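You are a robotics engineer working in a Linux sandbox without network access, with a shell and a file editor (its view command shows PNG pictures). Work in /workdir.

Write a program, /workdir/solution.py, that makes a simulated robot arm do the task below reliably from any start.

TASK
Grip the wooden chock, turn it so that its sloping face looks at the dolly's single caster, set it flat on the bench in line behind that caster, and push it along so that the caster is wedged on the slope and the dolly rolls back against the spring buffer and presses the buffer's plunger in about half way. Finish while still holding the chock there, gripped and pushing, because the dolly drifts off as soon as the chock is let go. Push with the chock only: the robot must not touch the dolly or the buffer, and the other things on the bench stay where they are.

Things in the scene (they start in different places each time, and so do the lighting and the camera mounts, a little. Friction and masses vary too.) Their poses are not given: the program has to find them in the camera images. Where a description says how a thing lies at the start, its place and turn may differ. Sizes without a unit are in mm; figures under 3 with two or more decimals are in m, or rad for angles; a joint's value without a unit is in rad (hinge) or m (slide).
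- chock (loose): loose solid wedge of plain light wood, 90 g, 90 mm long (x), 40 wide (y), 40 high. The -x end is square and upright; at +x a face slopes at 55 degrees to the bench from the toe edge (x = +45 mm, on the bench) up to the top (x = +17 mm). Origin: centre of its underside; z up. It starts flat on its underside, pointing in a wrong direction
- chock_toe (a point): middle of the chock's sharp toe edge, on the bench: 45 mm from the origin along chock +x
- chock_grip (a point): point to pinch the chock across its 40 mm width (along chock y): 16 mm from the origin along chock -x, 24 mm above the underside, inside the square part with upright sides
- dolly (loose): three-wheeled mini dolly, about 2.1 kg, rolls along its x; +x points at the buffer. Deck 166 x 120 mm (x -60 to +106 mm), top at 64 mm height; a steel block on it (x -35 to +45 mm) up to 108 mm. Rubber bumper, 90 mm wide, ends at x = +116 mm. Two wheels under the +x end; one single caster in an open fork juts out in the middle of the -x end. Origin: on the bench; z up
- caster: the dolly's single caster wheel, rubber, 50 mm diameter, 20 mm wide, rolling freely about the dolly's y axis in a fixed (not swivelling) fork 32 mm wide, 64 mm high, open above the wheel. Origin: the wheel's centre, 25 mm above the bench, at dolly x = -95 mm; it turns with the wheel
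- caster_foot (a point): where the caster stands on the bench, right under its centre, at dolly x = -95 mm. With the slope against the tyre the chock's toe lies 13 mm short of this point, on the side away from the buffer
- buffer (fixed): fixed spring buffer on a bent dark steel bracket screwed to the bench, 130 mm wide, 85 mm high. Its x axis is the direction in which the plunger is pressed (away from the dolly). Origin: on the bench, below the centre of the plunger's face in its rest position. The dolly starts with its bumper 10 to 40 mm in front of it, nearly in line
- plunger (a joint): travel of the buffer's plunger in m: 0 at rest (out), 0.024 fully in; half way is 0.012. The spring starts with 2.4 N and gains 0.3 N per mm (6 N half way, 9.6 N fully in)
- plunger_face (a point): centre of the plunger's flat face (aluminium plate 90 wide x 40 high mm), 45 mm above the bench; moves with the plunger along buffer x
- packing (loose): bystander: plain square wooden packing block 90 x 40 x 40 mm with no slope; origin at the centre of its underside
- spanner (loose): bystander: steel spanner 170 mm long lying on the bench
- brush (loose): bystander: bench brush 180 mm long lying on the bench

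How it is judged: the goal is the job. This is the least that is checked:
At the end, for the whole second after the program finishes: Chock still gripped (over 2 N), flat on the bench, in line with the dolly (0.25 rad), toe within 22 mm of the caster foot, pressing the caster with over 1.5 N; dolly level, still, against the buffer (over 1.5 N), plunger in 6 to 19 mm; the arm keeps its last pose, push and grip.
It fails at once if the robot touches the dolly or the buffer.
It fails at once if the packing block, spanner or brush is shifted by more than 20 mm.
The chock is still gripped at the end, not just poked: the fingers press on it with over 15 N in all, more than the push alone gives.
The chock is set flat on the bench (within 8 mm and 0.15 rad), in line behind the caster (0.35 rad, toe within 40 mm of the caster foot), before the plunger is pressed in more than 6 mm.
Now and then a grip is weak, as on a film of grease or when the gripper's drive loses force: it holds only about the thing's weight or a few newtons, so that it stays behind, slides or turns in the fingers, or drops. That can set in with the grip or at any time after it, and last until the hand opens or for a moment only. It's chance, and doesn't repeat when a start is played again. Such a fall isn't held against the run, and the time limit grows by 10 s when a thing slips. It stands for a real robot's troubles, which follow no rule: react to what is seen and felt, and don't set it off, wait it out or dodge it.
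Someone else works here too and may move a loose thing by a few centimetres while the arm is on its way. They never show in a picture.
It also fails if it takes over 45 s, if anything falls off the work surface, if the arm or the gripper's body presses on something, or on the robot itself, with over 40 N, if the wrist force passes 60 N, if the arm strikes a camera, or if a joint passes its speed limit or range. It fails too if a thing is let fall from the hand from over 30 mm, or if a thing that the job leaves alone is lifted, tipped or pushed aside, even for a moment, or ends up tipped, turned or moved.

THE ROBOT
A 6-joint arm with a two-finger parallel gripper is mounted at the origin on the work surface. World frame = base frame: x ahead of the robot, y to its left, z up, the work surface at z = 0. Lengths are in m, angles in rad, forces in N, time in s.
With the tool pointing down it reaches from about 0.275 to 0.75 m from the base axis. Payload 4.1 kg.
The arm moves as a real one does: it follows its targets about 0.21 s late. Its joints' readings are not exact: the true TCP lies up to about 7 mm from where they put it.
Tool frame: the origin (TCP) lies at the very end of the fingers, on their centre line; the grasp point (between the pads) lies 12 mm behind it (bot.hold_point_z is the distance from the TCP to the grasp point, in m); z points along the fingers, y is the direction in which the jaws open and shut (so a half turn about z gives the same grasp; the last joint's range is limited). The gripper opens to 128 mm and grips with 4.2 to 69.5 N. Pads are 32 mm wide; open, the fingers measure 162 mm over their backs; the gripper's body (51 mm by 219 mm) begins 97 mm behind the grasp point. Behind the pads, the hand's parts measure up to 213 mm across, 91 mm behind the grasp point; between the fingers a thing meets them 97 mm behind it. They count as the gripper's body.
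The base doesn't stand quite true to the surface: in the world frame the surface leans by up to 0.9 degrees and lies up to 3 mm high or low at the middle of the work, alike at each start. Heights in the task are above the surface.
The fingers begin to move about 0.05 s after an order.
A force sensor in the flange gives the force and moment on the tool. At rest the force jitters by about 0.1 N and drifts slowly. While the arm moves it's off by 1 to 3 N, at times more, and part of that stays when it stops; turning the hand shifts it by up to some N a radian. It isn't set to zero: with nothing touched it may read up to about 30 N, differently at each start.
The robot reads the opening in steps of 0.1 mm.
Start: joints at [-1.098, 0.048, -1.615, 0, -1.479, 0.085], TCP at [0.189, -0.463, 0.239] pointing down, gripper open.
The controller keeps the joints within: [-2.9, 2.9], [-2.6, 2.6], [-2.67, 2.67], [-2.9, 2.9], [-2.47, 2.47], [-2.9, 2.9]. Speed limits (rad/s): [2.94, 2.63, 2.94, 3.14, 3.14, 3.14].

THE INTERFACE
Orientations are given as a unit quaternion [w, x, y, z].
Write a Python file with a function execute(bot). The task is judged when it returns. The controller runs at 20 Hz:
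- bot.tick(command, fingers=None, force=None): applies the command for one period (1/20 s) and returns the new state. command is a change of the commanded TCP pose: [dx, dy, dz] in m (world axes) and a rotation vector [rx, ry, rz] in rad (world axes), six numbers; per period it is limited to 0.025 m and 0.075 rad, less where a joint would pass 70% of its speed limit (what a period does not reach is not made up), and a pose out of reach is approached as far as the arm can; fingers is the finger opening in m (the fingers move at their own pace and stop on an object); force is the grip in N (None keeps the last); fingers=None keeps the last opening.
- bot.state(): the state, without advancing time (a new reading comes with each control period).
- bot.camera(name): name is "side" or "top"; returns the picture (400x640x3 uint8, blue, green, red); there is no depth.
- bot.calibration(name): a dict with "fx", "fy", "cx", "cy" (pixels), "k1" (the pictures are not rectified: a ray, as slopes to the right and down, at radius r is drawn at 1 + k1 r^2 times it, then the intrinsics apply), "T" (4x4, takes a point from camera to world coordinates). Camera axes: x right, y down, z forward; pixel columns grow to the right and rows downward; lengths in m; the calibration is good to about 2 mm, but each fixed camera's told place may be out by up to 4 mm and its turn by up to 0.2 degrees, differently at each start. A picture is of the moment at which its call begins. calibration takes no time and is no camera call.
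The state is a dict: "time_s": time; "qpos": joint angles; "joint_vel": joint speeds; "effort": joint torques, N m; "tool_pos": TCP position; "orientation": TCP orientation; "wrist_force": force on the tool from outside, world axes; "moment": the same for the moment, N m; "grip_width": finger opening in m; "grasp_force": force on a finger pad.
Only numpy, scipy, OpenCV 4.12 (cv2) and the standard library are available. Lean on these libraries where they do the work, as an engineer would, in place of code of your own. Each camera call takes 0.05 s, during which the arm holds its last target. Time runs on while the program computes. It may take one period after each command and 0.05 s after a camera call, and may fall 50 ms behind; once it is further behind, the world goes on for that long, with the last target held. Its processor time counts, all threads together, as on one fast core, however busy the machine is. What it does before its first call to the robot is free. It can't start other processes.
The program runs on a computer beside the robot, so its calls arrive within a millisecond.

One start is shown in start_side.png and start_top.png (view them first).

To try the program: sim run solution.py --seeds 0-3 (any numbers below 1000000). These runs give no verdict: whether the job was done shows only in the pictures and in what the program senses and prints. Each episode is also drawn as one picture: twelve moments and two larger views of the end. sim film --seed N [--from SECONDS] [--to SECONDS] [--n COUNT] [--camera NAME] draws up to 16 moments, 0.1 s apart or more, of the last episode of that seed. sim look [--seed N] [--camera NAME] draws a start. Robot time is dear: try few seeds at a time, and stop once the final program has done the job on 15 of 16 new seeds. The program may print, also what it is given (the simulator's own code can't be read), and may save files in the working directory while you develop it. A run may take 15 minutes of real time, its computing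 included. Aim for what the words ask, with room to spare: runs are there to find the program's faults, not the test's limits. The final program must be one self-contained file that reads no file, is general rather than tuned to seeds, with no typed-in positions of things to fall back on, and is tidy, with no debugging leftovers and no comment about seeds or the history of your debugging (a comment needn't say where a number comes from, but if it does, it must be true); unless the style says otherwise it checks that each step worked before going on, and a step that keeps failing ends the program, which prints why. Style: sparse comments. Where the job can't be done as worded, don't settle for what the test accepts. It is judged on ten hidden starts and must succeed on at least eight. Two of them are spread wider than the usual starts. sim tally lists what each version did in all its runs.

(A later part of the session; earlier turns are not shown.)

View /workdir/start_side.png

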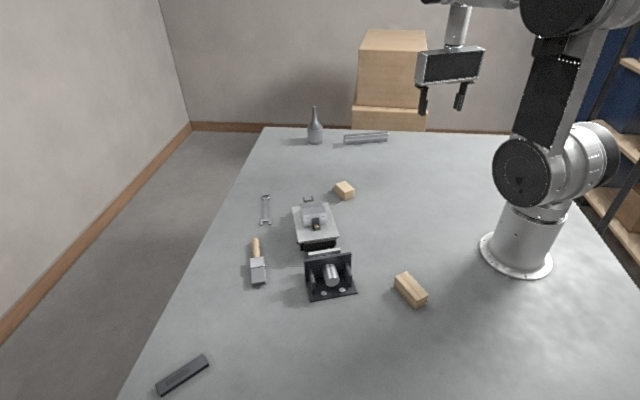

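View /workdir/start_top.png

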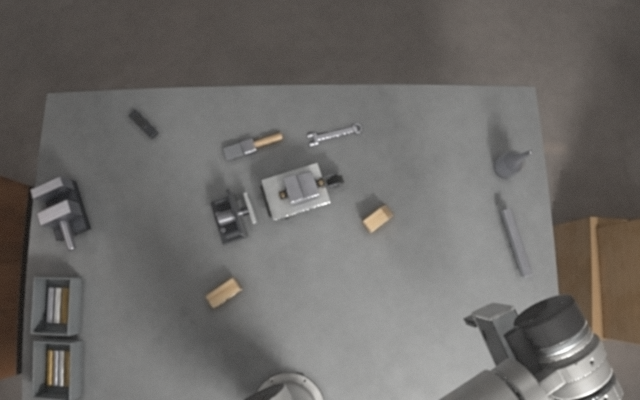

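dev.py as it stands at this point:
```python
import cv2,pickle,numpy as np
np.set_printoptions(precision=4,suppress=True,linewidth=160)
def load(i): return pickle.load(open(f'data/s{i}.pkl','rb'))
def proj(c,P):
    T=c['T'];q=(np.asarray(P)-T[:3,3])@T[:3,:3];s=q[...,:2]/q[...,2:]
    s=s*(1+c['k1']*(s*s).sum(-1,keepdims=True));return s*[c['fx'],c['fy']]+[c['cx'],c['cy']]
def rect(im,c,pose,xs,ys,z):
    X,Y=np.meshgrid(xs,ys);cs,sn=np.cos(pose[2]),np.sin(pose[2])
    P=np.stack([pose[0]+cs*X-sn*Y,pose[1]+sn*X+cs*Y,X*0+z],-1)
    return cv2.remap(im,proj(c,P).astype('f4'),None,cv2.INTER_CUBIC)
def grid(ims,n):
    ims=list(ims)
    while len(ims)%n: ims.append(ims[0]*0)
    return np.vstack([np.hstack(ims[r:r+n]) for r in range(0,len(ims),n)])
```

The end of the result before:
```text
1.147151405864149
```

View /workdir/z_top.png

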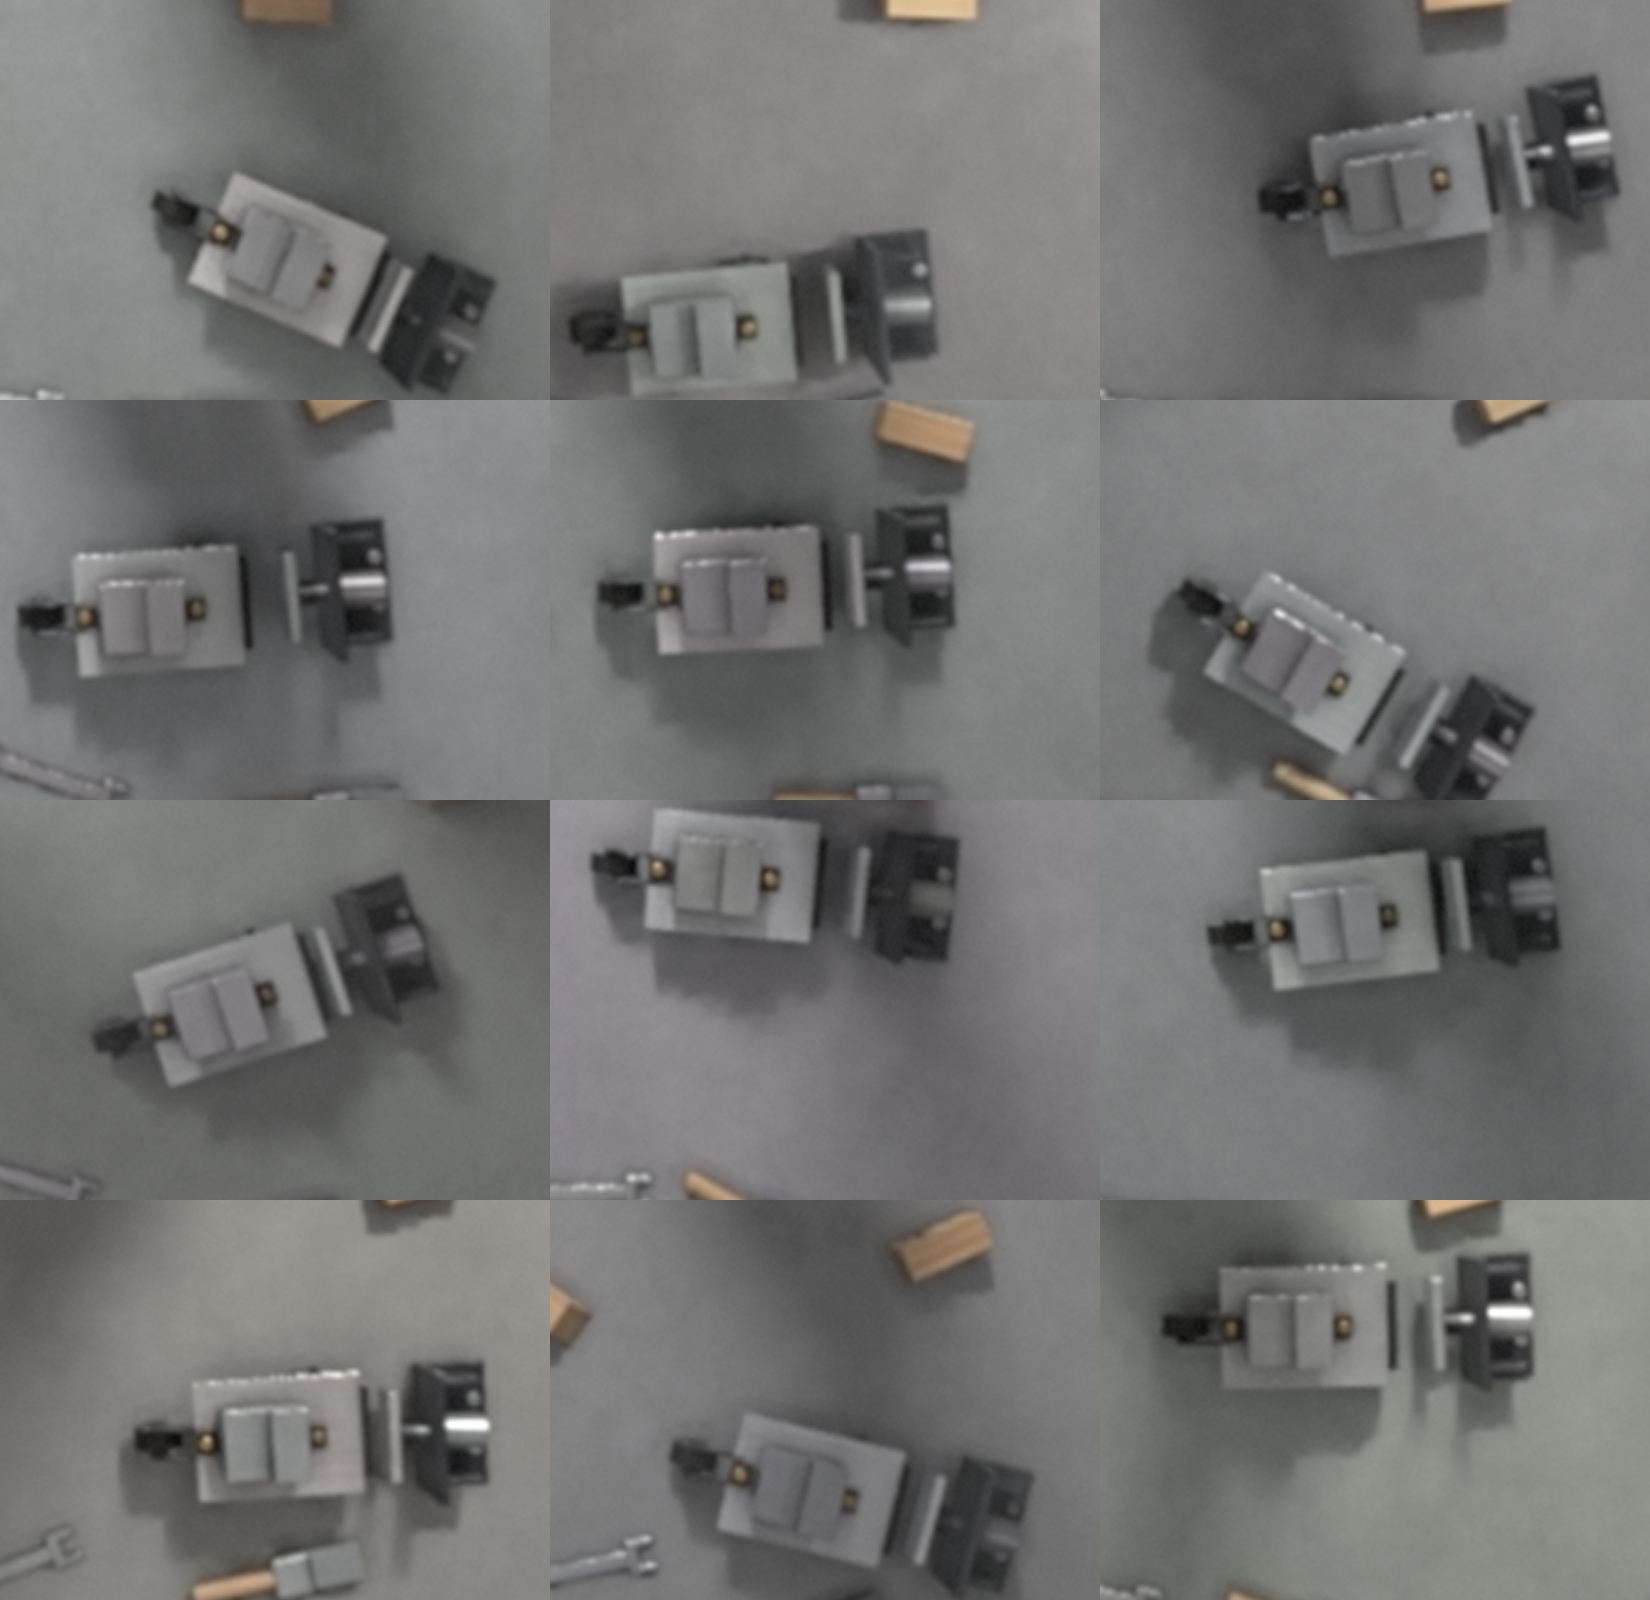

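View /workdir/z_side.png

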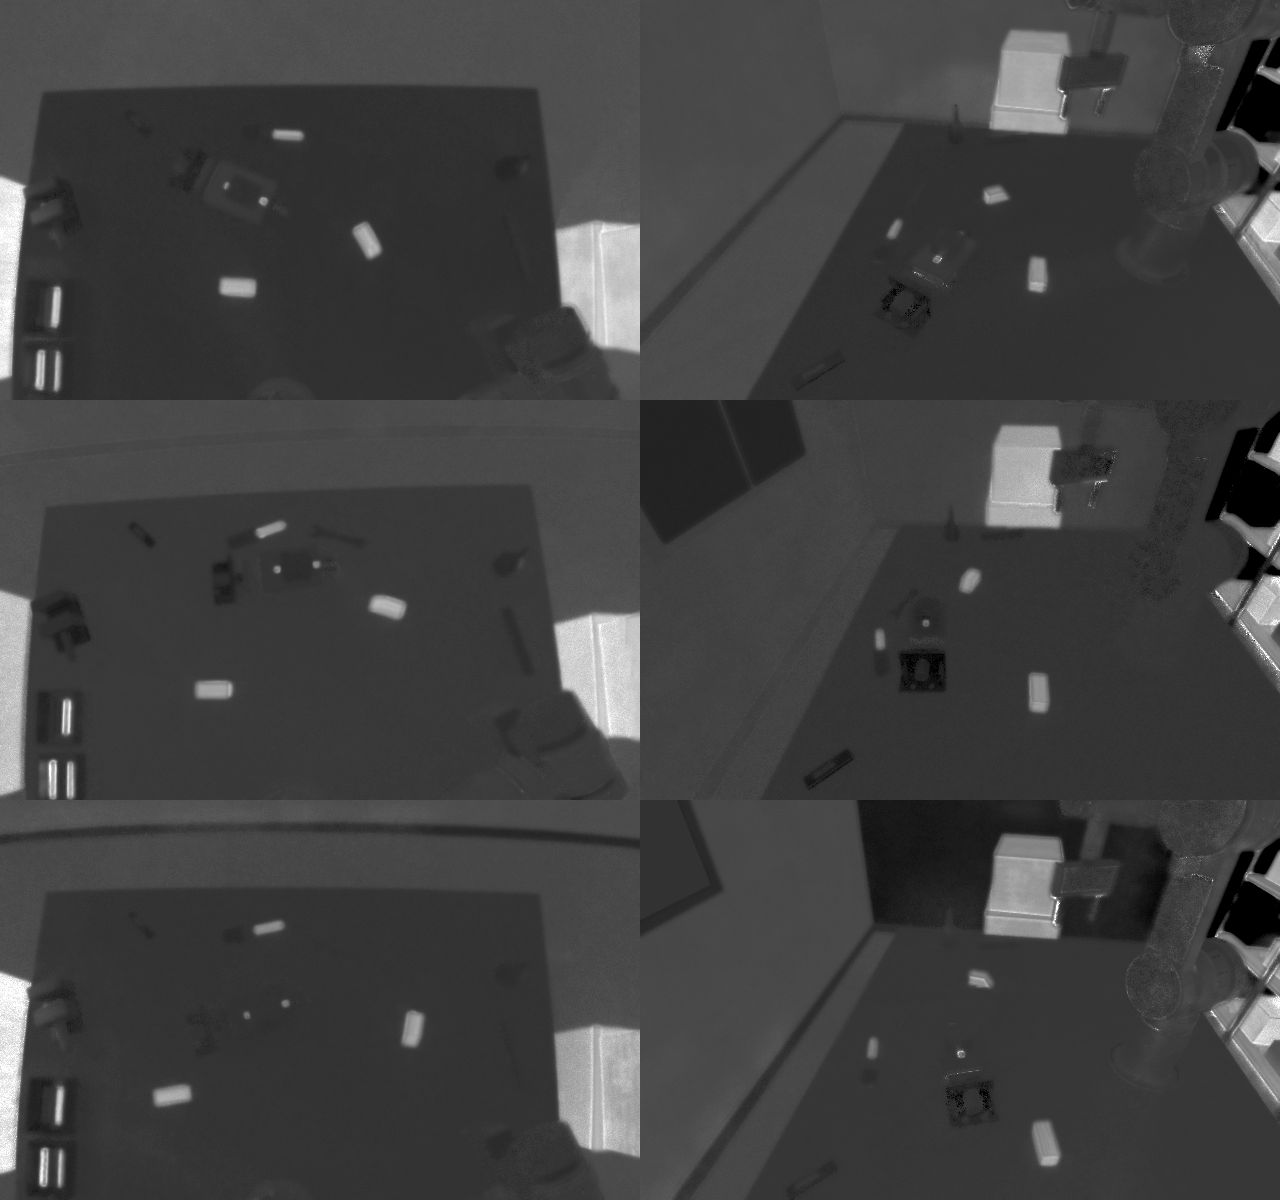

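```bash
cd /workdir; cat >> dev.py <<'E'
def ray(c,uv):
    s=(np.asarray(uv,float)-[c['cx'],c['cy']])/[c['fx'],c['fy']];u=s.copy()
    for _ in range(8):u=s/(1+c['k1']*(u*u).sum(-1,keepdims=True))
    return np.concatenate([u,np.ones_like(u[...,:1])],-1)@c['T'][:3,:3].T
def lift(c,uv,z):
    r=ray(c,uv);o=c['T'][:3,3];return o+r*((z-o[2])/r[...,2:])
def spots(im,c):
    f=im.astype('f4');ch=f[...,2]-f[...,0]
    w=cv2.GaussianBlur(ch,(0,0),1)-cv2.medianBlur((ch+100).clip(0,255).astype('u1'),15)+100
    pk=(w==cv2.dilate(w,np.ones((9,9))))&(w>8);out=[]
    for v,u in zip(*np.nonzero(pk)):
        P=lift(c,(u,v),.07)
        if not(.3<P[0]<.72 and -.15<P[1]<.3):continue
        p=w[v-5:v+6,u-5:u+6];ring=max(p[0].max(),p[-1].max(),p[:,0].max(),p[:,-1].max())
        if ring>.4*w[v,u]:continue
        m=cv2.moments(np.clip(p-.4*w[v,u],0,None));out.append((u-5+m['m10']/m['m00'],v-5+m['m01']/m['m00'],w[v,u],ring))
    return np.array(out)
E
cat > t1.py <<'E'
from dev import *
o=[];os=[];poses=[]
for i in range(12):
    d=load(i);c=d['cal'];t=spots(np.mean(d['top'],0),c['top']);s=spots(np.mean(d['side'],0),c['side'])
    t=t[np.argsort(-t[:,2])][:2];P=lift(c['top'],t[:,:2],.074);k=np.argsort(P[:,1]);P=P[k];t=t[k]
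    s=s[np.argsort(-s[:,2])]
    A=np.stack([ray(c['top'],t[1,:2]),-ray(c['side'],s[0,:2])],1);l=np.linalg.lstsq(A,c['side']['T'][:3,3]-c['top']['T'][:3,3],rcond=None)[0]
    a=c['top']['T'][:3,3]+A[:,0]*l[0];b=c['side']['T'][:3,3]-A[:,1]*l[1]
    print(i,np.linalg.norm(P[1]-P[0]).round(4),t[:,2:].ravel().round(0),len(s),s[0,2:].round(0),a,b-a)
    pose=(*P.mean(0)[:2],np.arctan2(*(P[1]-P[0])[1::-1]));poses.append(pose)
    o.append(rect(np.mean(d['top'],0).astype('f4'),c['top'],pose,np.arange(-.15,.25,.0005),np.arange(.09,-.09,-.0005),.064))
    os.append(rect(np.mean(d['side'],0).astype('f4'),c['side'],pose,np.arange(-.15,.25,.001),np.arange(.09,-.09,-.001),.064))
m=np.mean(o,0);cv2.imwrite('z_top.png',np.vstack([np.hstack([m,m*1.5]),grid(os,4)]))
g=m.mean(-1)
for name,p in(('x',g[90:110].mean(0)+g[250:270].mean(0)),('xc',g[170:190].mean(0)),('y',g[:,430:480].mean(1))):
    dp=np.gradient(p);from scipy.signal import find_peaks
    k=find_peaks(abs(dp),height=.4)[0];print(name,[(float((-150+j*.5) if name!='y' else 90-j*.5),round(float(dp[j]),1)) for j in k])
np.save('data/poses.npy',poses)
E
python3 t1.py
```

View /workdir/z_top.png

```text
0 0.1135 [34.  6. 14.  2.] 2 [15.  4.] [0.625  0.1536 0.072 ] [-0.0067  0.0003 -0.0014]
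1 0.1124 [19.  3. 29.  6.] 4 [16.  6.] [0.6676 0.0239 0.1006] [-0.3053  0.1438 -0.0688]
2 0.1115 [27.  7. 32.  7.] 1 [32.  5.] [0.5277 0.1693 0.0678] [ 0.0002 -0.      0.    ]
3 0.1115 [29.  5. 21.  4.] 1 [16.  4.] [0.5578 0.0258 0.0707] [-0.001   0.     -0.0002]
4 0.1113 [27.  5. 16.  3.] 2 [21.  7.] [ 0.5504  0.068  -0.0059] [-0.1733  0.0582 -0.0183]
5 0.111 [31.  7. 31.  6.] 1 [28.  6.] [0.6322 0.0672 0.0692] [ 0.0007 -0.      0.0002]
6 0.1115 [21.  4. 14.  3.] 2 [18.  3.] [0.5437 0.0958 0.0687] [ 0.001  -0.      0.0001]
7 0.1116 [34.  9. 30.  7.] 1 [14.  3.] [0.4284 0.0491 0.0696] [ 0.0024 -0.0003  0.0001]
8 0.1117 [32.  8. 18.  4.] 1 [15.  3.] [0.4647 0.1163 0.0761] [-0.0019  0.0002 -0.0001]
9 0.1123 [32.  7. 20.  4.] 1 [22.  3.] [0.5854 0.1482 0.067 ] [-0.0048  0.0004 -0.0008]
10 0.1123 [28.  7. 17.  3.] 1 [14.  3.] [0.6509 0.1294 0.065 ] [-0.0031  0.0001 -0.0007]
11 0.1118 [21.  4. 26.  5.] 1 [19.  3.] [0.4754 0.0723 0.0729] [ 0.008  -0.0008  0.0006]
x [(-141.5, -0.5), (-134.0, -0.5), (-130.5, -0.5), (-128.0, -0.7), (-125.5, -0.7), (-122.5, -0.7), (-118.0, -0.8), (-112.0, -0.7), (-109.5, -0.6), (-106.5, -0.5), (-101.0, -0.4), (-83.5, -0.5), (-79.0, -0.5), (-73.5, -0.6), (-65.0, 8.9), (-55.0, -1.3), (-52.0, -1.1), (-49.5, -0.8), (-46.0, -1.3), (-43.5, -1.4), (-41.0, -1.3), (-32.0, -0.7), (-29.0, -0.6), (-26.5, -0.4), (1.0, -0.7), (12.0, 1.6), (49.0, 0.7), (51.5, 0.8), (55.0, 0.7), (57.0, 0.8), (60.0, 0.6), (62.5, 0.6), (90.5, -0.4), (102.0, -12.8), (110.0, 6.2), (121.0, 0.5), (124.0, 1.4), (126.0, 1.7), (138.0, -1.6), (142.5, -1.2), (144.5, -1.0), (148.5, -0.5), (155.5, -2.9), (157.5, -2.7), (170.5, -0.9), (172.0, -1.0), (186.5, -0.5), (210.0, 1.2), (212.0, 1.2), (215.0, 1.2), (219.0, 1.1), (225.5, 3.1), (228.5, 3.6), (231.0, 3.4), (245.0, 2.7)]
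xc [(-124.5, -3.7), (-96.0, -0.4), (-91.0, -0.5), (-87.0, -0.5), (-79.0, 3.6), (-66.0, -1.9), (-59.5, 4.2), (-49.5, -5.4), (-37.5, 4.5), (-7.5, -0.7), (-4.5, -0.8), (-1.5, -0.8), (0.0, -0.9), (3.0, -1.0), (11.0, 1.8), (46.5, -4.5), (53.5, 2.9), (60.5, -2.0), (67.0, 4.0), (102.0, -6.4), (110.5, 2.5), (125.0, 1.3), (128.0, 1.0), (135.0, -0.5), (137.0, -0.8), (140.0, -0.6), (143.5, -0.5), (146.0, -0.5), (156.0, -1.1), (158.5, -1.1), (159.5, -1.1), (162.0, -0.9), (165.0, -0.5), (168.0, -0.6), (171.0, -0.4), (176.5, 0.5), (179.5, 0.9), (182.5, 1.5), (185.5, 1.4), (188.5, 1.2), (191.0, 1.0), (194.5, 0.8), (201.0, 1.1), (203.5, 1.1), (226.5, -0.7), (229.0, -0.8), (248.5, 0.6)]
y [(77.5, -0.4), (75.0, -0.4), (68.5, -0.7), (61.0, 5.4), (54.0, -1.2), (-14.0, 0.4), (-60.5, -4.4)]
[ WARN:0@0.903] global loadsave.cpp:1063 imwrite_ Unsupported depth image for selected encoder is fallbacked to CV_8U.
```

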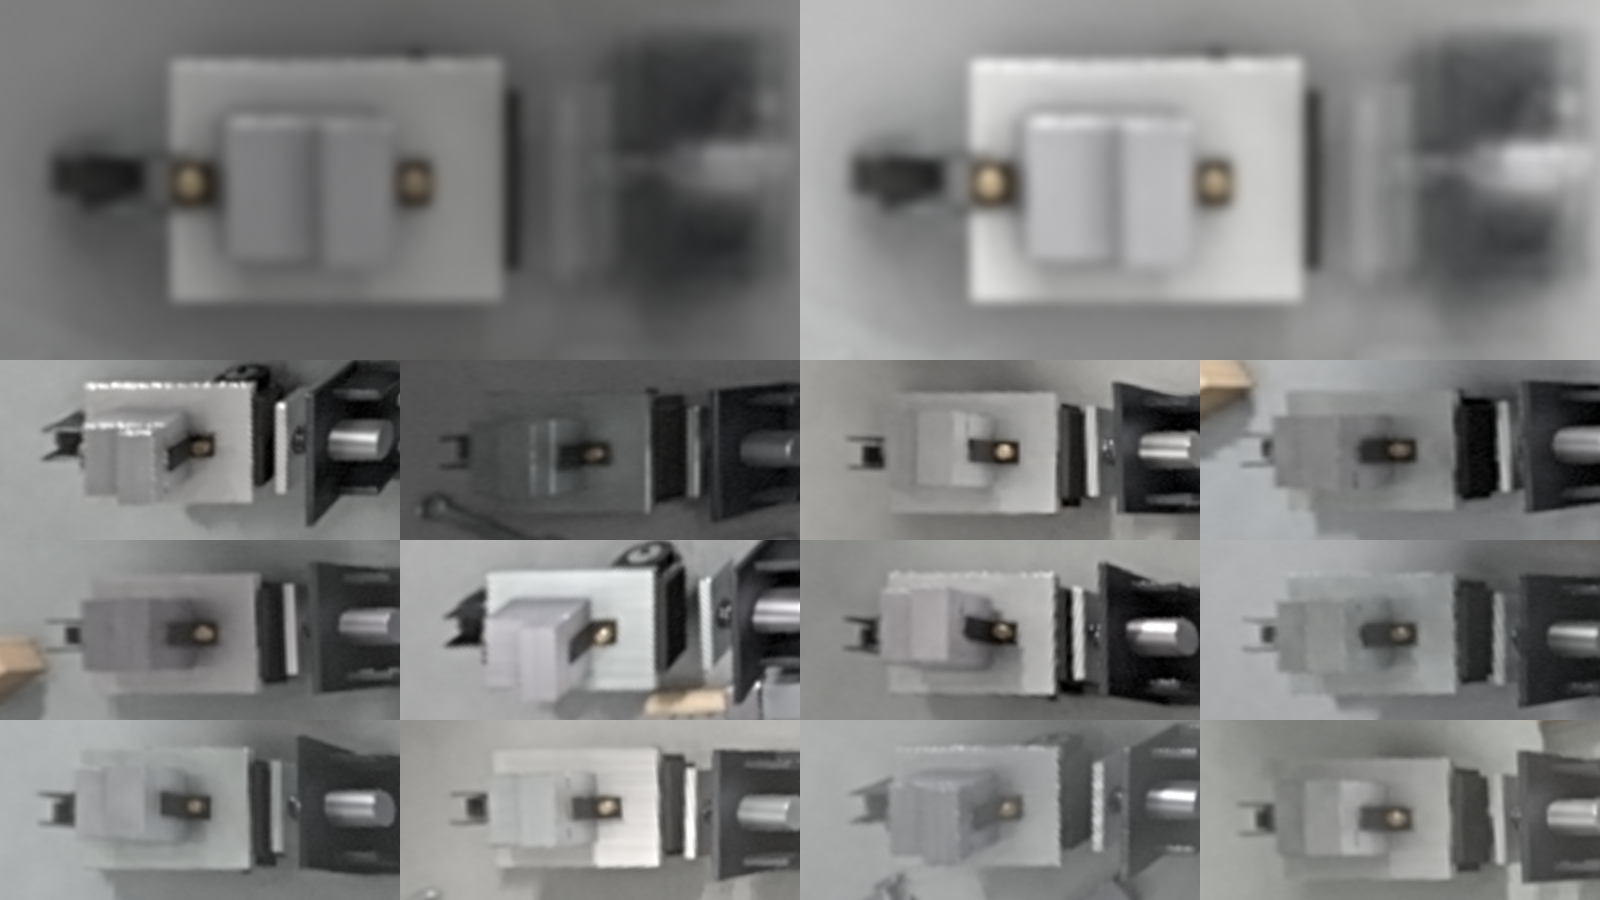

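```bash
cd /workdir; cat > per.py <<'E'
"""Wedge the dolly's caster with the chock and push the dolly half way into the buffer."""
import itertools

import cv2
import numpy as np
from scipy.optimize import least_squares
from scipy.spatial.transform import Rotation
from scipy.special import expit

cv2.setNumThreads(1)


def box(xs, ys, zs):
    return np.array(list(itertools.product(xs, ys, zs)), float)


# Shapes in their own frames; poses are (x, y, yaw) on the bench.
CHOCK = np.vstack([box((-.045, .045), (-.02, .02), (0,)), box((-.045, .017), (-.02, .02), (.04,))])
PACKING = box((-.045, .045), (-.02, .02), (0, .04))
DOLLY = [box((-.06, .116), (-.06, .06), (0, .064)),
         box((-.035, .045), (-.04, .04), (.064, .108)),
         box((-.12, -.06), (-.016, .016), (0, .05)),
         box((-.105, -.06), (-.016, .016), (0, .064))]
REAR_BOLT, FRONT_BOLT, BOLT_Z = -.051, .061, .070
BUMPER_X, PLATE_TOP, PLATE_THICKNESS = .116, .065, .010


class StepFailed(Exception):
    """A step did not work; the message says why."""


def wrap(angle):
    return (angle + np.pi) % (2 * np.pi) - np.pi


def heading(yaw):
    return np.array([np.cos(yaw), np.sin(yaw)])


def place(points, pose, z=0.):
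    c, s = heading(pose[2])
    return np.asarray(points) @ np.array([[c, s, 0], [-s, c, 0], [0, 0, 1]]) + (pose[0], pose[1], z)


def compose(pose, local):
    return np.array([*place((local[0], local[1], 0), pose)[:2], pose[2] + local[2]])


def relative(pose, frame):
    xy = place((pose[0] - frame[0], pose[1] - frame[1], 0), (0, 0, -frame[2]))[:2]
    return np.array([*xy, wrap(pose[2] - frame[2])])


class Camera:
    def __init__(self, cal):
        self.K = np.array([[cal['fx'], 0, cal['cx']], [0, cal['fy'], cal['cy']], [0, 0, 1]])
        self.k1 = cal['k1']
        self.R = np.array(cal['T'])[:3, :3]
        self.origin = np.array(cal['T'])[:3, 3]

    def project(self, points):
        q = (np.asarray(points) - self.origin) @ self.R
        s = q[..., :2] / q[..., 2:]
        s = s * (1 + self.k1 * (s * s).sum(-1, keepdims=True))
        return s * self.K.diagonal()[:2] + self.K[:2, 2]

    def on_plane(self, pixel, z):
        s = cv2.undistortPoints(np.array([[pixel]], float), self.K, np.array([self.k1, 0, 0, 0]))
        ray = self.R @ np.append(s, 1)
        return (self.origin + ray * (z - self.origin[2]) / ray[2])[:2]


class View:
    """One picture, with the colour channels that show wood and brass."""

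    def __init__(self, camera, picture):
        self.camera = camera
        picture = picture.astype(np.float32)
        self.grey = cv2.transform(picture, np.full((1, 3), 1 / 3))
        level = cv2.GaussianBlur(self.grey, (0, 0), 1.) + 3
        warm = picture[..., 2] - picture[..., 0]
        bench = np.median((warm / level)[150:350:4, 200:450:4])
        self.warm = warm - bench * level
        self.wood = self.warm / level

    def rectified(self, pose, xs, ys, z):
        grid = np.stack(np.broadcast_arrays(xs[None, :], ys[:, None], z), -1)
        pixels = self.camera.project(place(grid, pose)).astype(np.float32)
        return cv2.remap(self.grey, pixels, None, cv2.INTER_LINEAR)

    def brass_spots(self):
        """Small isolated warm spots, as (x, y) at bolt height and their strength."""
        warm = cv2.GaussianBlur(self.warm, (0, 0), 1.)
        ring = np.ones((11, 11), np.uint8)
        ring[1:-1, 1:-1] = 0
        rise = warm - cv2.dilate(warm, ring)
        peaks = (warm == cv2.dilate(warm, np.ones((7, 7)))) & (rise > 4) & (rise > .3 * warm)
        spots = []
        for v, u in np.argwhere(peaks[5:-5, 5:-5]) + 5:
            m = cv2.moments(np.maximum(warm[v - 4:v + 5, u - 4:u + 5] - warm[v, u] + .6 * rise[v, u], 0))
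            pixel = (u - 4 + m['m10'] / m['m00'], v - 4 + m['m01'] / m['m00'])
            spots.append((self.camera.on_plane(pixel, BOLT_Z), rise[v, u]))
        return spots

    def wood_blobs(self):
        """Bench positions of wood-coloured patches of about a block's size, within reach."""
        mask = cv2.morphologyEx((self.wood > .25).astype(np.uint8), cv2.MORPH_OPEN, np.ones((3, 3)))
        _, _, stats, centres = cv2.connectedComponentsWithStats(mask)
        found = [self.camera.on_plane(c, .02) for c, area in zip(centres, stats[:, 4]) if 50 < area < 1500]
        return [p for p in found if p[0] > 0 and .2 < np.hypot(*p) < .85]


def silhouette(corners, pixels):
    """Soft coverage of pixels by the convex hull of the projected corners."""
    hull = cv2.convexHull(corners.astype(np.float32), returnPoints=False)[:, 0]
    a = corners[hull]
    edge = np.roll(a, -1, 0) - a
    normal = edge[:, ::-1] * (-1, 1) / (np.hypot(*edge.T)[:, None] + 1e-9)
    return expit((normal @ pixels - (a * normal).sum(1)[:, None]).min(0) / .65)


class Patch:
    """The wood seen round a point in one view, leaving out what the occluders may hide."""

    def __init__(self, view, centre, occluders=(), radius=.075):
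        self.camera = view.camera
        corners = self.camera.project(box((-radius, radius), (-radius, radius), (-.01, .03)) + centre)
        limit = np.array(view.wood.shape[::-1]) - 1
        (u0, v0), (u1, v1) = np.clip([corners.min(0), corners.max(0)], 0, limit).astype(int)
        v, u = np.mgrid[v0:v1 + 1, u0:u1 + 1].reshape(2, -1)
        pixels = np.array([u, v], float)
        keep = np.ones(len(u), bool)
        for solid in occluders:
            keep &= silhouette(self.camera.project(solid), pixels) < .12
        self.pixels = pixels[:, keep]
        wood = view.wood[v[keep], u[keep]]
        strong = wood[wood > .25]
        self.wood = np.clip(wood / (np.median(strong) if len(strong) else 1), 0, 1)

    def residual(self, points):
        return silhouette(self.camera.project(points), self.pixels) - self.wood

    def mismatch(self, points):
        """Share of the model's visible area, and of the wood close round it, that disagrees."""
        model = silhouette(self.camera.project(points), self.pixels)
        near = model > 1e-5
        return np.sum((model - self.wood)[near] ** 2) / max(model.sum(), 30)


def fit_block(patches, shape, start):
    """Pose of a block on the bench in the top and side patches; the side view may be a little offset."""
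    def models(p):
        points = place(shape, p)
        return points, points + (p[3], p[4], 0)

    def residual(p):
        return np.concatenate([*(q.residual(m) for q, m in zip(patches, models(p))), p[3:] / .005])

    fit = least_squares(residual, [*start, 0, 0], x_scale=[.003, .003, .1, .003, .003],
                        method='lm', ftol=1e-2, max_nfev=60)
    return fit.cost, fit.x, max(q.mismatch(m) for q, m in zip(patches, models(fit.x)))


def find_blocks(top, side, occluders):
    """The chock's pose with the side view's offset there, and where the other wooden things are."""
    blocks = []
    for xy in top.wood_blobs():
        patches = [Patch(top, (*xy, 0)), Patch(side, (*xy, 0), occluders)]
        wood = patches[0].pixels[:, patches[0].wood > .5]
        spread, axes = np.linalg.eigh(np.cov(wood))
        ends = [top.camera.on_plane(wood.mean(1) + s * axes[:, 1], .02) for s in (-1, 1)]
        yaw = np.arctan2(*(ends[1] - ends[0])[::-1])
        square = fit_block(patches, PACKING, (*xy, yaw))
        wedges = [fit_block(patches, CHOCK, (*xy, yaw + turn)) for turn in (0, np.pi)]
        blocks.append((square, wedges))
    return blocks


def dolly_from_bolts(top):
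    """The dolly's pose from the two brass bolts on its deck, or None."""
    best, best_score = None, 1.6
    spots = [s for s in top.brass_spots() if np.hypot(*s[0]) < .95]
    for (rear, _), (front, _) in itertools.permutations(spots, 2):
        if abs(np.linalg.norm(front - rear) - (FRONT_BOLT - REAR_BOLT)) > .006:
            continue
        yaw = np.arctan2(*(front - rear)[::-1])
        pose = compose((*(front + rear) / 2, yaw), (-(FRONT_BOLT + REAR_BOLT) / 2, 0, 0))
        caster = top.rectified(pose, np.linspace(-.11, -.085, 6), np.linspace(-.005, .005, 3), .045)
        deck = top.rectified(pose, np.linspace(.08, .1, 5), np.linspace(-.045, .045, 9), .064)
        if deck.mean() / caster.mean() > best_score:
            best, best_score = pose, deck.mean() / caster.mean()
    return best


def front_bolt(view, expected, within):
    near = [s for s in view.brass_spots() if np.linalg.norm(s[0] - expected) < within]
    return max(near, key=lambda s: s[1])[0] if near else None
E
cat > t2.py <<'E'
from dev import *
from per import *
import time
o=[]
import matplotlib
E
cat > t2.py <<'E'
from dev import *
from per import *
import time
o=[]
for i in range(12):
    d=load(i);t0=time.process_time()
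    top,side=[View(Camera(d['cal'][n]),np.mean(d[n][:2],0)) for n in('top','side')]
    D=dolly_from_bolts(top);fb=compose(D,(FRONT_BOLT,0,0))[:2];sb=front_bolt(side,fb,.025)
    side.camera.origin[:2]+=fb-sb
    t1=time.process_time()
    B=find_blocks(top,side,[place(s,D) for s in DOLLY])
    print(i,D,fb-sb,round(t1-t0,3),round(time.process_time()-t1,3))
    for s,w in B: print('    ',np.array([s[0],w[0][0],w[1][0]]).round(1),np.array([s[2],w[0][2],w[1][2]]).round(3),min([s]+w,key=lambda f:f[0])[1])
    xs=np.arange(.09,.2,.0005);im=np.full((260,880,3),255,'u1')
    for v,col in((top,(255,0,0)),(side,(0,0,255))):
        p=v.rectified(D,xs,np.r_[-.03:-.012:.002,.012:.03:.002],.065).mean(0)
        cv2.polylines(im,[np.c_[np.arange(len(p))*4,255-p].astype('i4')],False,col,2)
    for k in range(11):cv2.line(im,(k*80,0),(k*80,260),(200,200,200))
    o.append(cv2.resize(im,None,fx=.6,fy=1))
cv2.imwrite('z_top.png',grid(o,3))
E
python3 t2.py
```

View /workdir/z_top.png

```text
0 [0.6011 0.0972 1.166 ] [ 0.0066 -0.0009] 0.018 0.13
     [162.4 160.1 115.5] [0.4   0.42  0.287] [ 0.7872 -0.011   4.9359  0.0025 -0.0014]
     [31.8 13.8 32.2] [0.099 0.042 0.085] [ 0.4766 -0.236  -2.6335  0.0001  0.0022]
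     [22.  33.4 52.3] [0.051 0.095 0.156] [ 0.3492  0.1237  1.5154  0.0016 -0.0011]
     [141.3 114.3 127.5] [0.417 0.389 0.402] [0.2831 0.6627 2.769  0.     0.    ]
     [212.1 183.9 198.4] [0.529 0.497 0.507] [ 0.1002  0.7032 -3.5742  0.      0.    ]
     [165.9 175.6 187. ] [0.47  0.563 0.553] [ 0.1026  0.6718 -3.1019  0.      0.    ]
1 [ 0.6814 -0.034   1.6583] [-0.0022  0.0048] 0.017 0.115
     [151.3 142.7 105.9] [0.379 0.377 0.265] [ 0.8172  0.0486  5.137   0.0035 -0.0023]
     [17.5 18.7 36.6] [0.049 0.053 0.12 ] [ 0.5646 -0.2849  1.2546 -0.0006  0.0014]
     [21.7 40.1 65.5] [0.056 0.136 0.184] [ 0.3478  0.2177  1.5554 -0.0001 -0.0013]
     [134.1 103.5 119. ] [0.412 0.367 0.391] [0.2745 0.6664 2.7297 0.     0.    ]
     [220.5 203.9 201.5] [0.522 0.382 0.503] [ 0.0987  0.711   0.4226 -0.      0.    ]
     [201.1 289.1 277.2] [0.591 0.758 0.619] [ 0.0991  0.6824 -2.068   0.      0.    ]
2 [0.5378 0.1088 1.7421] [-0.0005 -0.0023] 0.01 0.138
     [149.2 146.2 102.8] [0.371 0.386 0.254] [ 0.7914  0.0547  4.9593  0.0022 -0.0025]
     [20.3 21.5 38.4] [0.056 0.058 0.112] [ 0.4044 -0.4063  1.1379  0.0005  0.004 ]
     [31.1 47.3 70.8] [0.085 0.15  0.165] [ 0.3375  0.2042  1.6949  0.0004 -0.0011]
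     [137.4 112.3 124.9] [0.413 0.388 0.401] [0.2837 0.6585 2.7484 0.     0.    ]
     [230.5 210.9 219.8] [0.477 0.485 0.448] [0.0993 0.7039 2.7685 0.     0.    ]
     [210.7 264.4 232.4] [0.582 0.702 0.655] [ 0.0982  0.6693  2.3061 -0.      0.    ]
3 [ 0.5623 -0.0349  1.6423] [0.0014 0.0003] 0.01 0.139
     [163.2 163.5 112.6] [0.383 0.405 0.266] [ 0.7822  0.1102  5.0681  0.004  -0.001 ]
     [30.4 30.3 16. ] [0.075 0.076 0.059] [ 0.5189 -0.2604  5.3216 -0.0004 -0.0011]
     [19.6 36.1 64.3] [0.05  0.104 0.159] [ 0.3352  0.1876  1.9966 -0.0009 -0.0016]
     [125.4 100.6 112.9] [0.393 0.363 0.379] [0.2801 0.6577 2.7897 0.     0.    ]
     [207.1 184.3 197.3] [0.528 0.536 0.521] [0.0941 0.6968 2.6885 0.     0.    ]
     [158.8 167.3 179.1] [0.478 0.568 0.558] [0.0984 0.6658 3.1324 0.     0.    ]
4 [ 0.5412 -0.004   1.6133] [-0.0019 -0.0029] 0.011 0.16
     [179.7 176.  125.3] [0.405 0.427 0.286] [ 0.7688  0.1012  4.9752  0.0035 -0.002 ]
     [30.1 27.9 11.9] [0.076 0.064 0.041] [ 0.5952 -0.2277  5.2999  0.0006  0.0012]
     [17.7 29.5 52.7] [0.035 0.086 0.166] [ 0.3819  0.2143  1.2803 -0.0007 -0.0026]
     [125.7 101.5 112. ] [0.394 0.364 0.376] [0.2779 0.6583 2.7696 0.     0.    ]
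     [213.  200.2 196.7] [0.546 0.543 0.572] [0.0985 0.6843 0.8299 0.     0.    ]
     [155.7 165.1 175.6] [0.462 0.553 0.544] [0.0996 0.6668 3.1391 0.     0.    ]
5 [0.6011 0.0148 1.039 ] [-0.0003 -0.0001] 0.011 0.154
     [140.9 112.8 119.7] [0.366 0.336 0.32 ] [ 0.7528  0.0492  0.7769 -0.0163  0.0016]
     [21.  23.5 12.1] [0.05  0.071 0.032] [ 0.505  -0.3793  0.0713  0.002   0.0025]
     [16.5 36.4 61.8] [0.034 0.098 0.14 ] [ 0.3389  0.2633  2.0035 -0.0021 -0.0032]
     [142.  113.6 128.2] [0.422 0.391 0.406] [0.2782 0.6578 2.7288 0.     0.    ]
     [252.7 270.5 253. ] [0.694 0.937 0.694] [ 0.0996  0.6844  1.8376  0.     -0.    ]
     [319.9 298.7 272.3] [0.699 0.653 0.727] [ 0.0947  0.6606  5.9419  0.     -0.    ]
     [352.  292.3 203.3] [0.592 0.446 0.195] [0.0874 0.7145 3.1068 0.     0.    ]
6 [0.5622 0.0376 1.8873] [-0.0015 -0.0013] 0.012 0.126
     [223.1 217.7 175.4] [0.704 0.707 0.658] [ 0.8136  0.0494  5.1238  0.0029 -0.0016]
     [20.1 13.8 28. ] [0.069 0.034 0.078] [ 0.5153 -0.37    2.9684 -0.0012  0.0019]
     [162.7 144.2 146.9] [0.492 0.487 0.474] [0.2759 0.6506 3.0674 0.     0.    ]
     [22.7 45.4 72.2] [0.047 0.136 0.138] [0.3198 0.3076 1.7525 0.0007 0.0018]
     [214.  178.2 200.5] [0.581 0.556 0.57 ] [ 0.093   0.6938 -3.6083 -0.      0.    ]
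     [161.7 169.4 180.8] [0.472 0.565 0.558] [ 0.0961  0.6657 -3.114   0.      0.    ]
7 [ 0.4226 -0.0116  1.4765] [-0.0025 -0.0003] 0.01 0.12
     [193.9 161.1 146. ] [0.438 0.407 0.357] [ 0.7643  0.0069  4.2056 -0.001  -0.0012]
     [30.5 31.4 13.6] [0.094 0.097 0.043] [ 0.5809 -0.315   4.8678 -0.0001  0.    ]
     [149.  117.6 134.6] [0.453 0.413 0.437] [0.2752 0.6552 2.7124 0.     0.    ]
     [17.5 30.9 49.1] [0.029 0.083 0.171] [0.3171 0.1772 1.3444 0.     0.0002]
     [221.9 207.6 218.7] [0.542 0.581 0.566] [0.0951 0.6826 0.8459 0.     0.    ]
     [174.3 307.4 195.6] [0.502 0.785 0.586] [0.0939 0.6649 3.1502 0.     0.    ]
8 [0.4724 0.0569 1.6926] [0.0025 0.0064] 0.009 0.129
     [209.7 213.2 162. ] [0.694 0.707 0.644] [ 0.8271  0.0399  5.0979  0.004  -0.0011]
     [34.3 32.3 13.8] [0.084 0.077 0.04 ] [ 0.4004 -0.4008  5.2108 -0.0009 -0.0023]
     [148.4 116.8 134.6] [0.441 0.404 0.426] [0.2806 0.658  2.7273 0.     0.    ]
     [18.4 28.1 44.1] [0.038 0.077 0.136] [ 0.3164  0.1411  1.4937 -0.0005 -0.0003]
     [221.2 184.8 205. ] [0.549 0.522 0.527] [ 0.0974  0.7012 -3.5891  0.      0.    ]
     [184.  254.8 306.7] [0.527 0.799 0.687] [ 0.1023  0.6688 -3.0921  0.      0.    ]
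9 [0.5884 0.0864 1.627 ] [ 0.0045 -0.0049] 0.009 0.113
     [212.  202.1 166.3] [0.707 0.706 0.662] [0.7506 0.0675 5.057  0.002  0.0003]
     [20.7 29.3 18. ] [0.046 0.081 0.045] [ 0.3602 -0.3474  0.5671  0.0027  0.0043]
     [23.3 41.8 61.5] [0.05  0.12  0.131] [ 0.3232  0.2637  1.8771 -0.0012 -0.0043]
     [137.5 110.2 124.4] [0.422 0.39  0.409] [0.2843 0.6601 2.7352 0.     0.    ]
     [225.3 203.3 210.5] [0.489 0.5   0.397] [ 0.0965  0.7076  2.7377 -0.      0.    ]
     [284.6 243.2 271.2] [0.686 0.692 0.669] [0.102  0.6486 2.6484 0.     0.    ]
10 [0.6351 0.0688 1.3247] [ 0.0034 -0.0067] 0.01 0.112
     [161.2 149.4 114.2] [0.426 0.42  0.306] [ 0.8269  0.0461  5.1331  0.0051 -0.0013]
     [15.4 13.7 24.2] [0.042 0.041 0.082] [ 0.4583 -0.1785  0.971   0.0017  0.0004]
     [19.7 35.5 56.4] [0.04  0.093 0.134] [ 0.3961  0.2345  2.004  -0.0001 -0.0049]
     [128.5 103.  115.4] [0.4   0.373 0.384] [0.2798 0.6576 2.737  0.     0.    ]
     [212.9 196.  209.4] [0.45  0.471 0.523] [ 0.0964  0.7054 -3.4865  0.      0.    ]
     [305.8 256.3 292.1] [0.738 0.756 0.648] [ 0.0979  0.6501 -3.5929  0.      0.    ]
11 [0.4768 0.0116 1.5908] [-0.0075  0.0041] 0.01 0.112
     [250.2 223.8 197.7] [0.732 0.721 0.687] [ 0.7787 -0.0009  4.4152  0.0009 -0.0007]
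     [30.1 18.4 33.6] [0.091 0.054 0.091] [ 0.5906 -0.3516 -2.3575 -0.0019  0.0034]
     [26.8 43.6 65.1] [0.067 0.137 0.158] [ 0.3361  0.2039  1.8684 -0.0018 -0.0006]
     [133.8 105.6 121.3] [0.422 0.387 0.409] [0.2717 0.6583 2.721  0.     0.    ]
     [223.7 195.7 214.9] [0.568 0.574 0.575] [ 0.0874  0.7     2.6718 -0.      0.    ]
     [189.4 233.8 267.7] [0.581 0.713 0.672] [0.0883 0.6679 2.3594 0.     0.    ]
```

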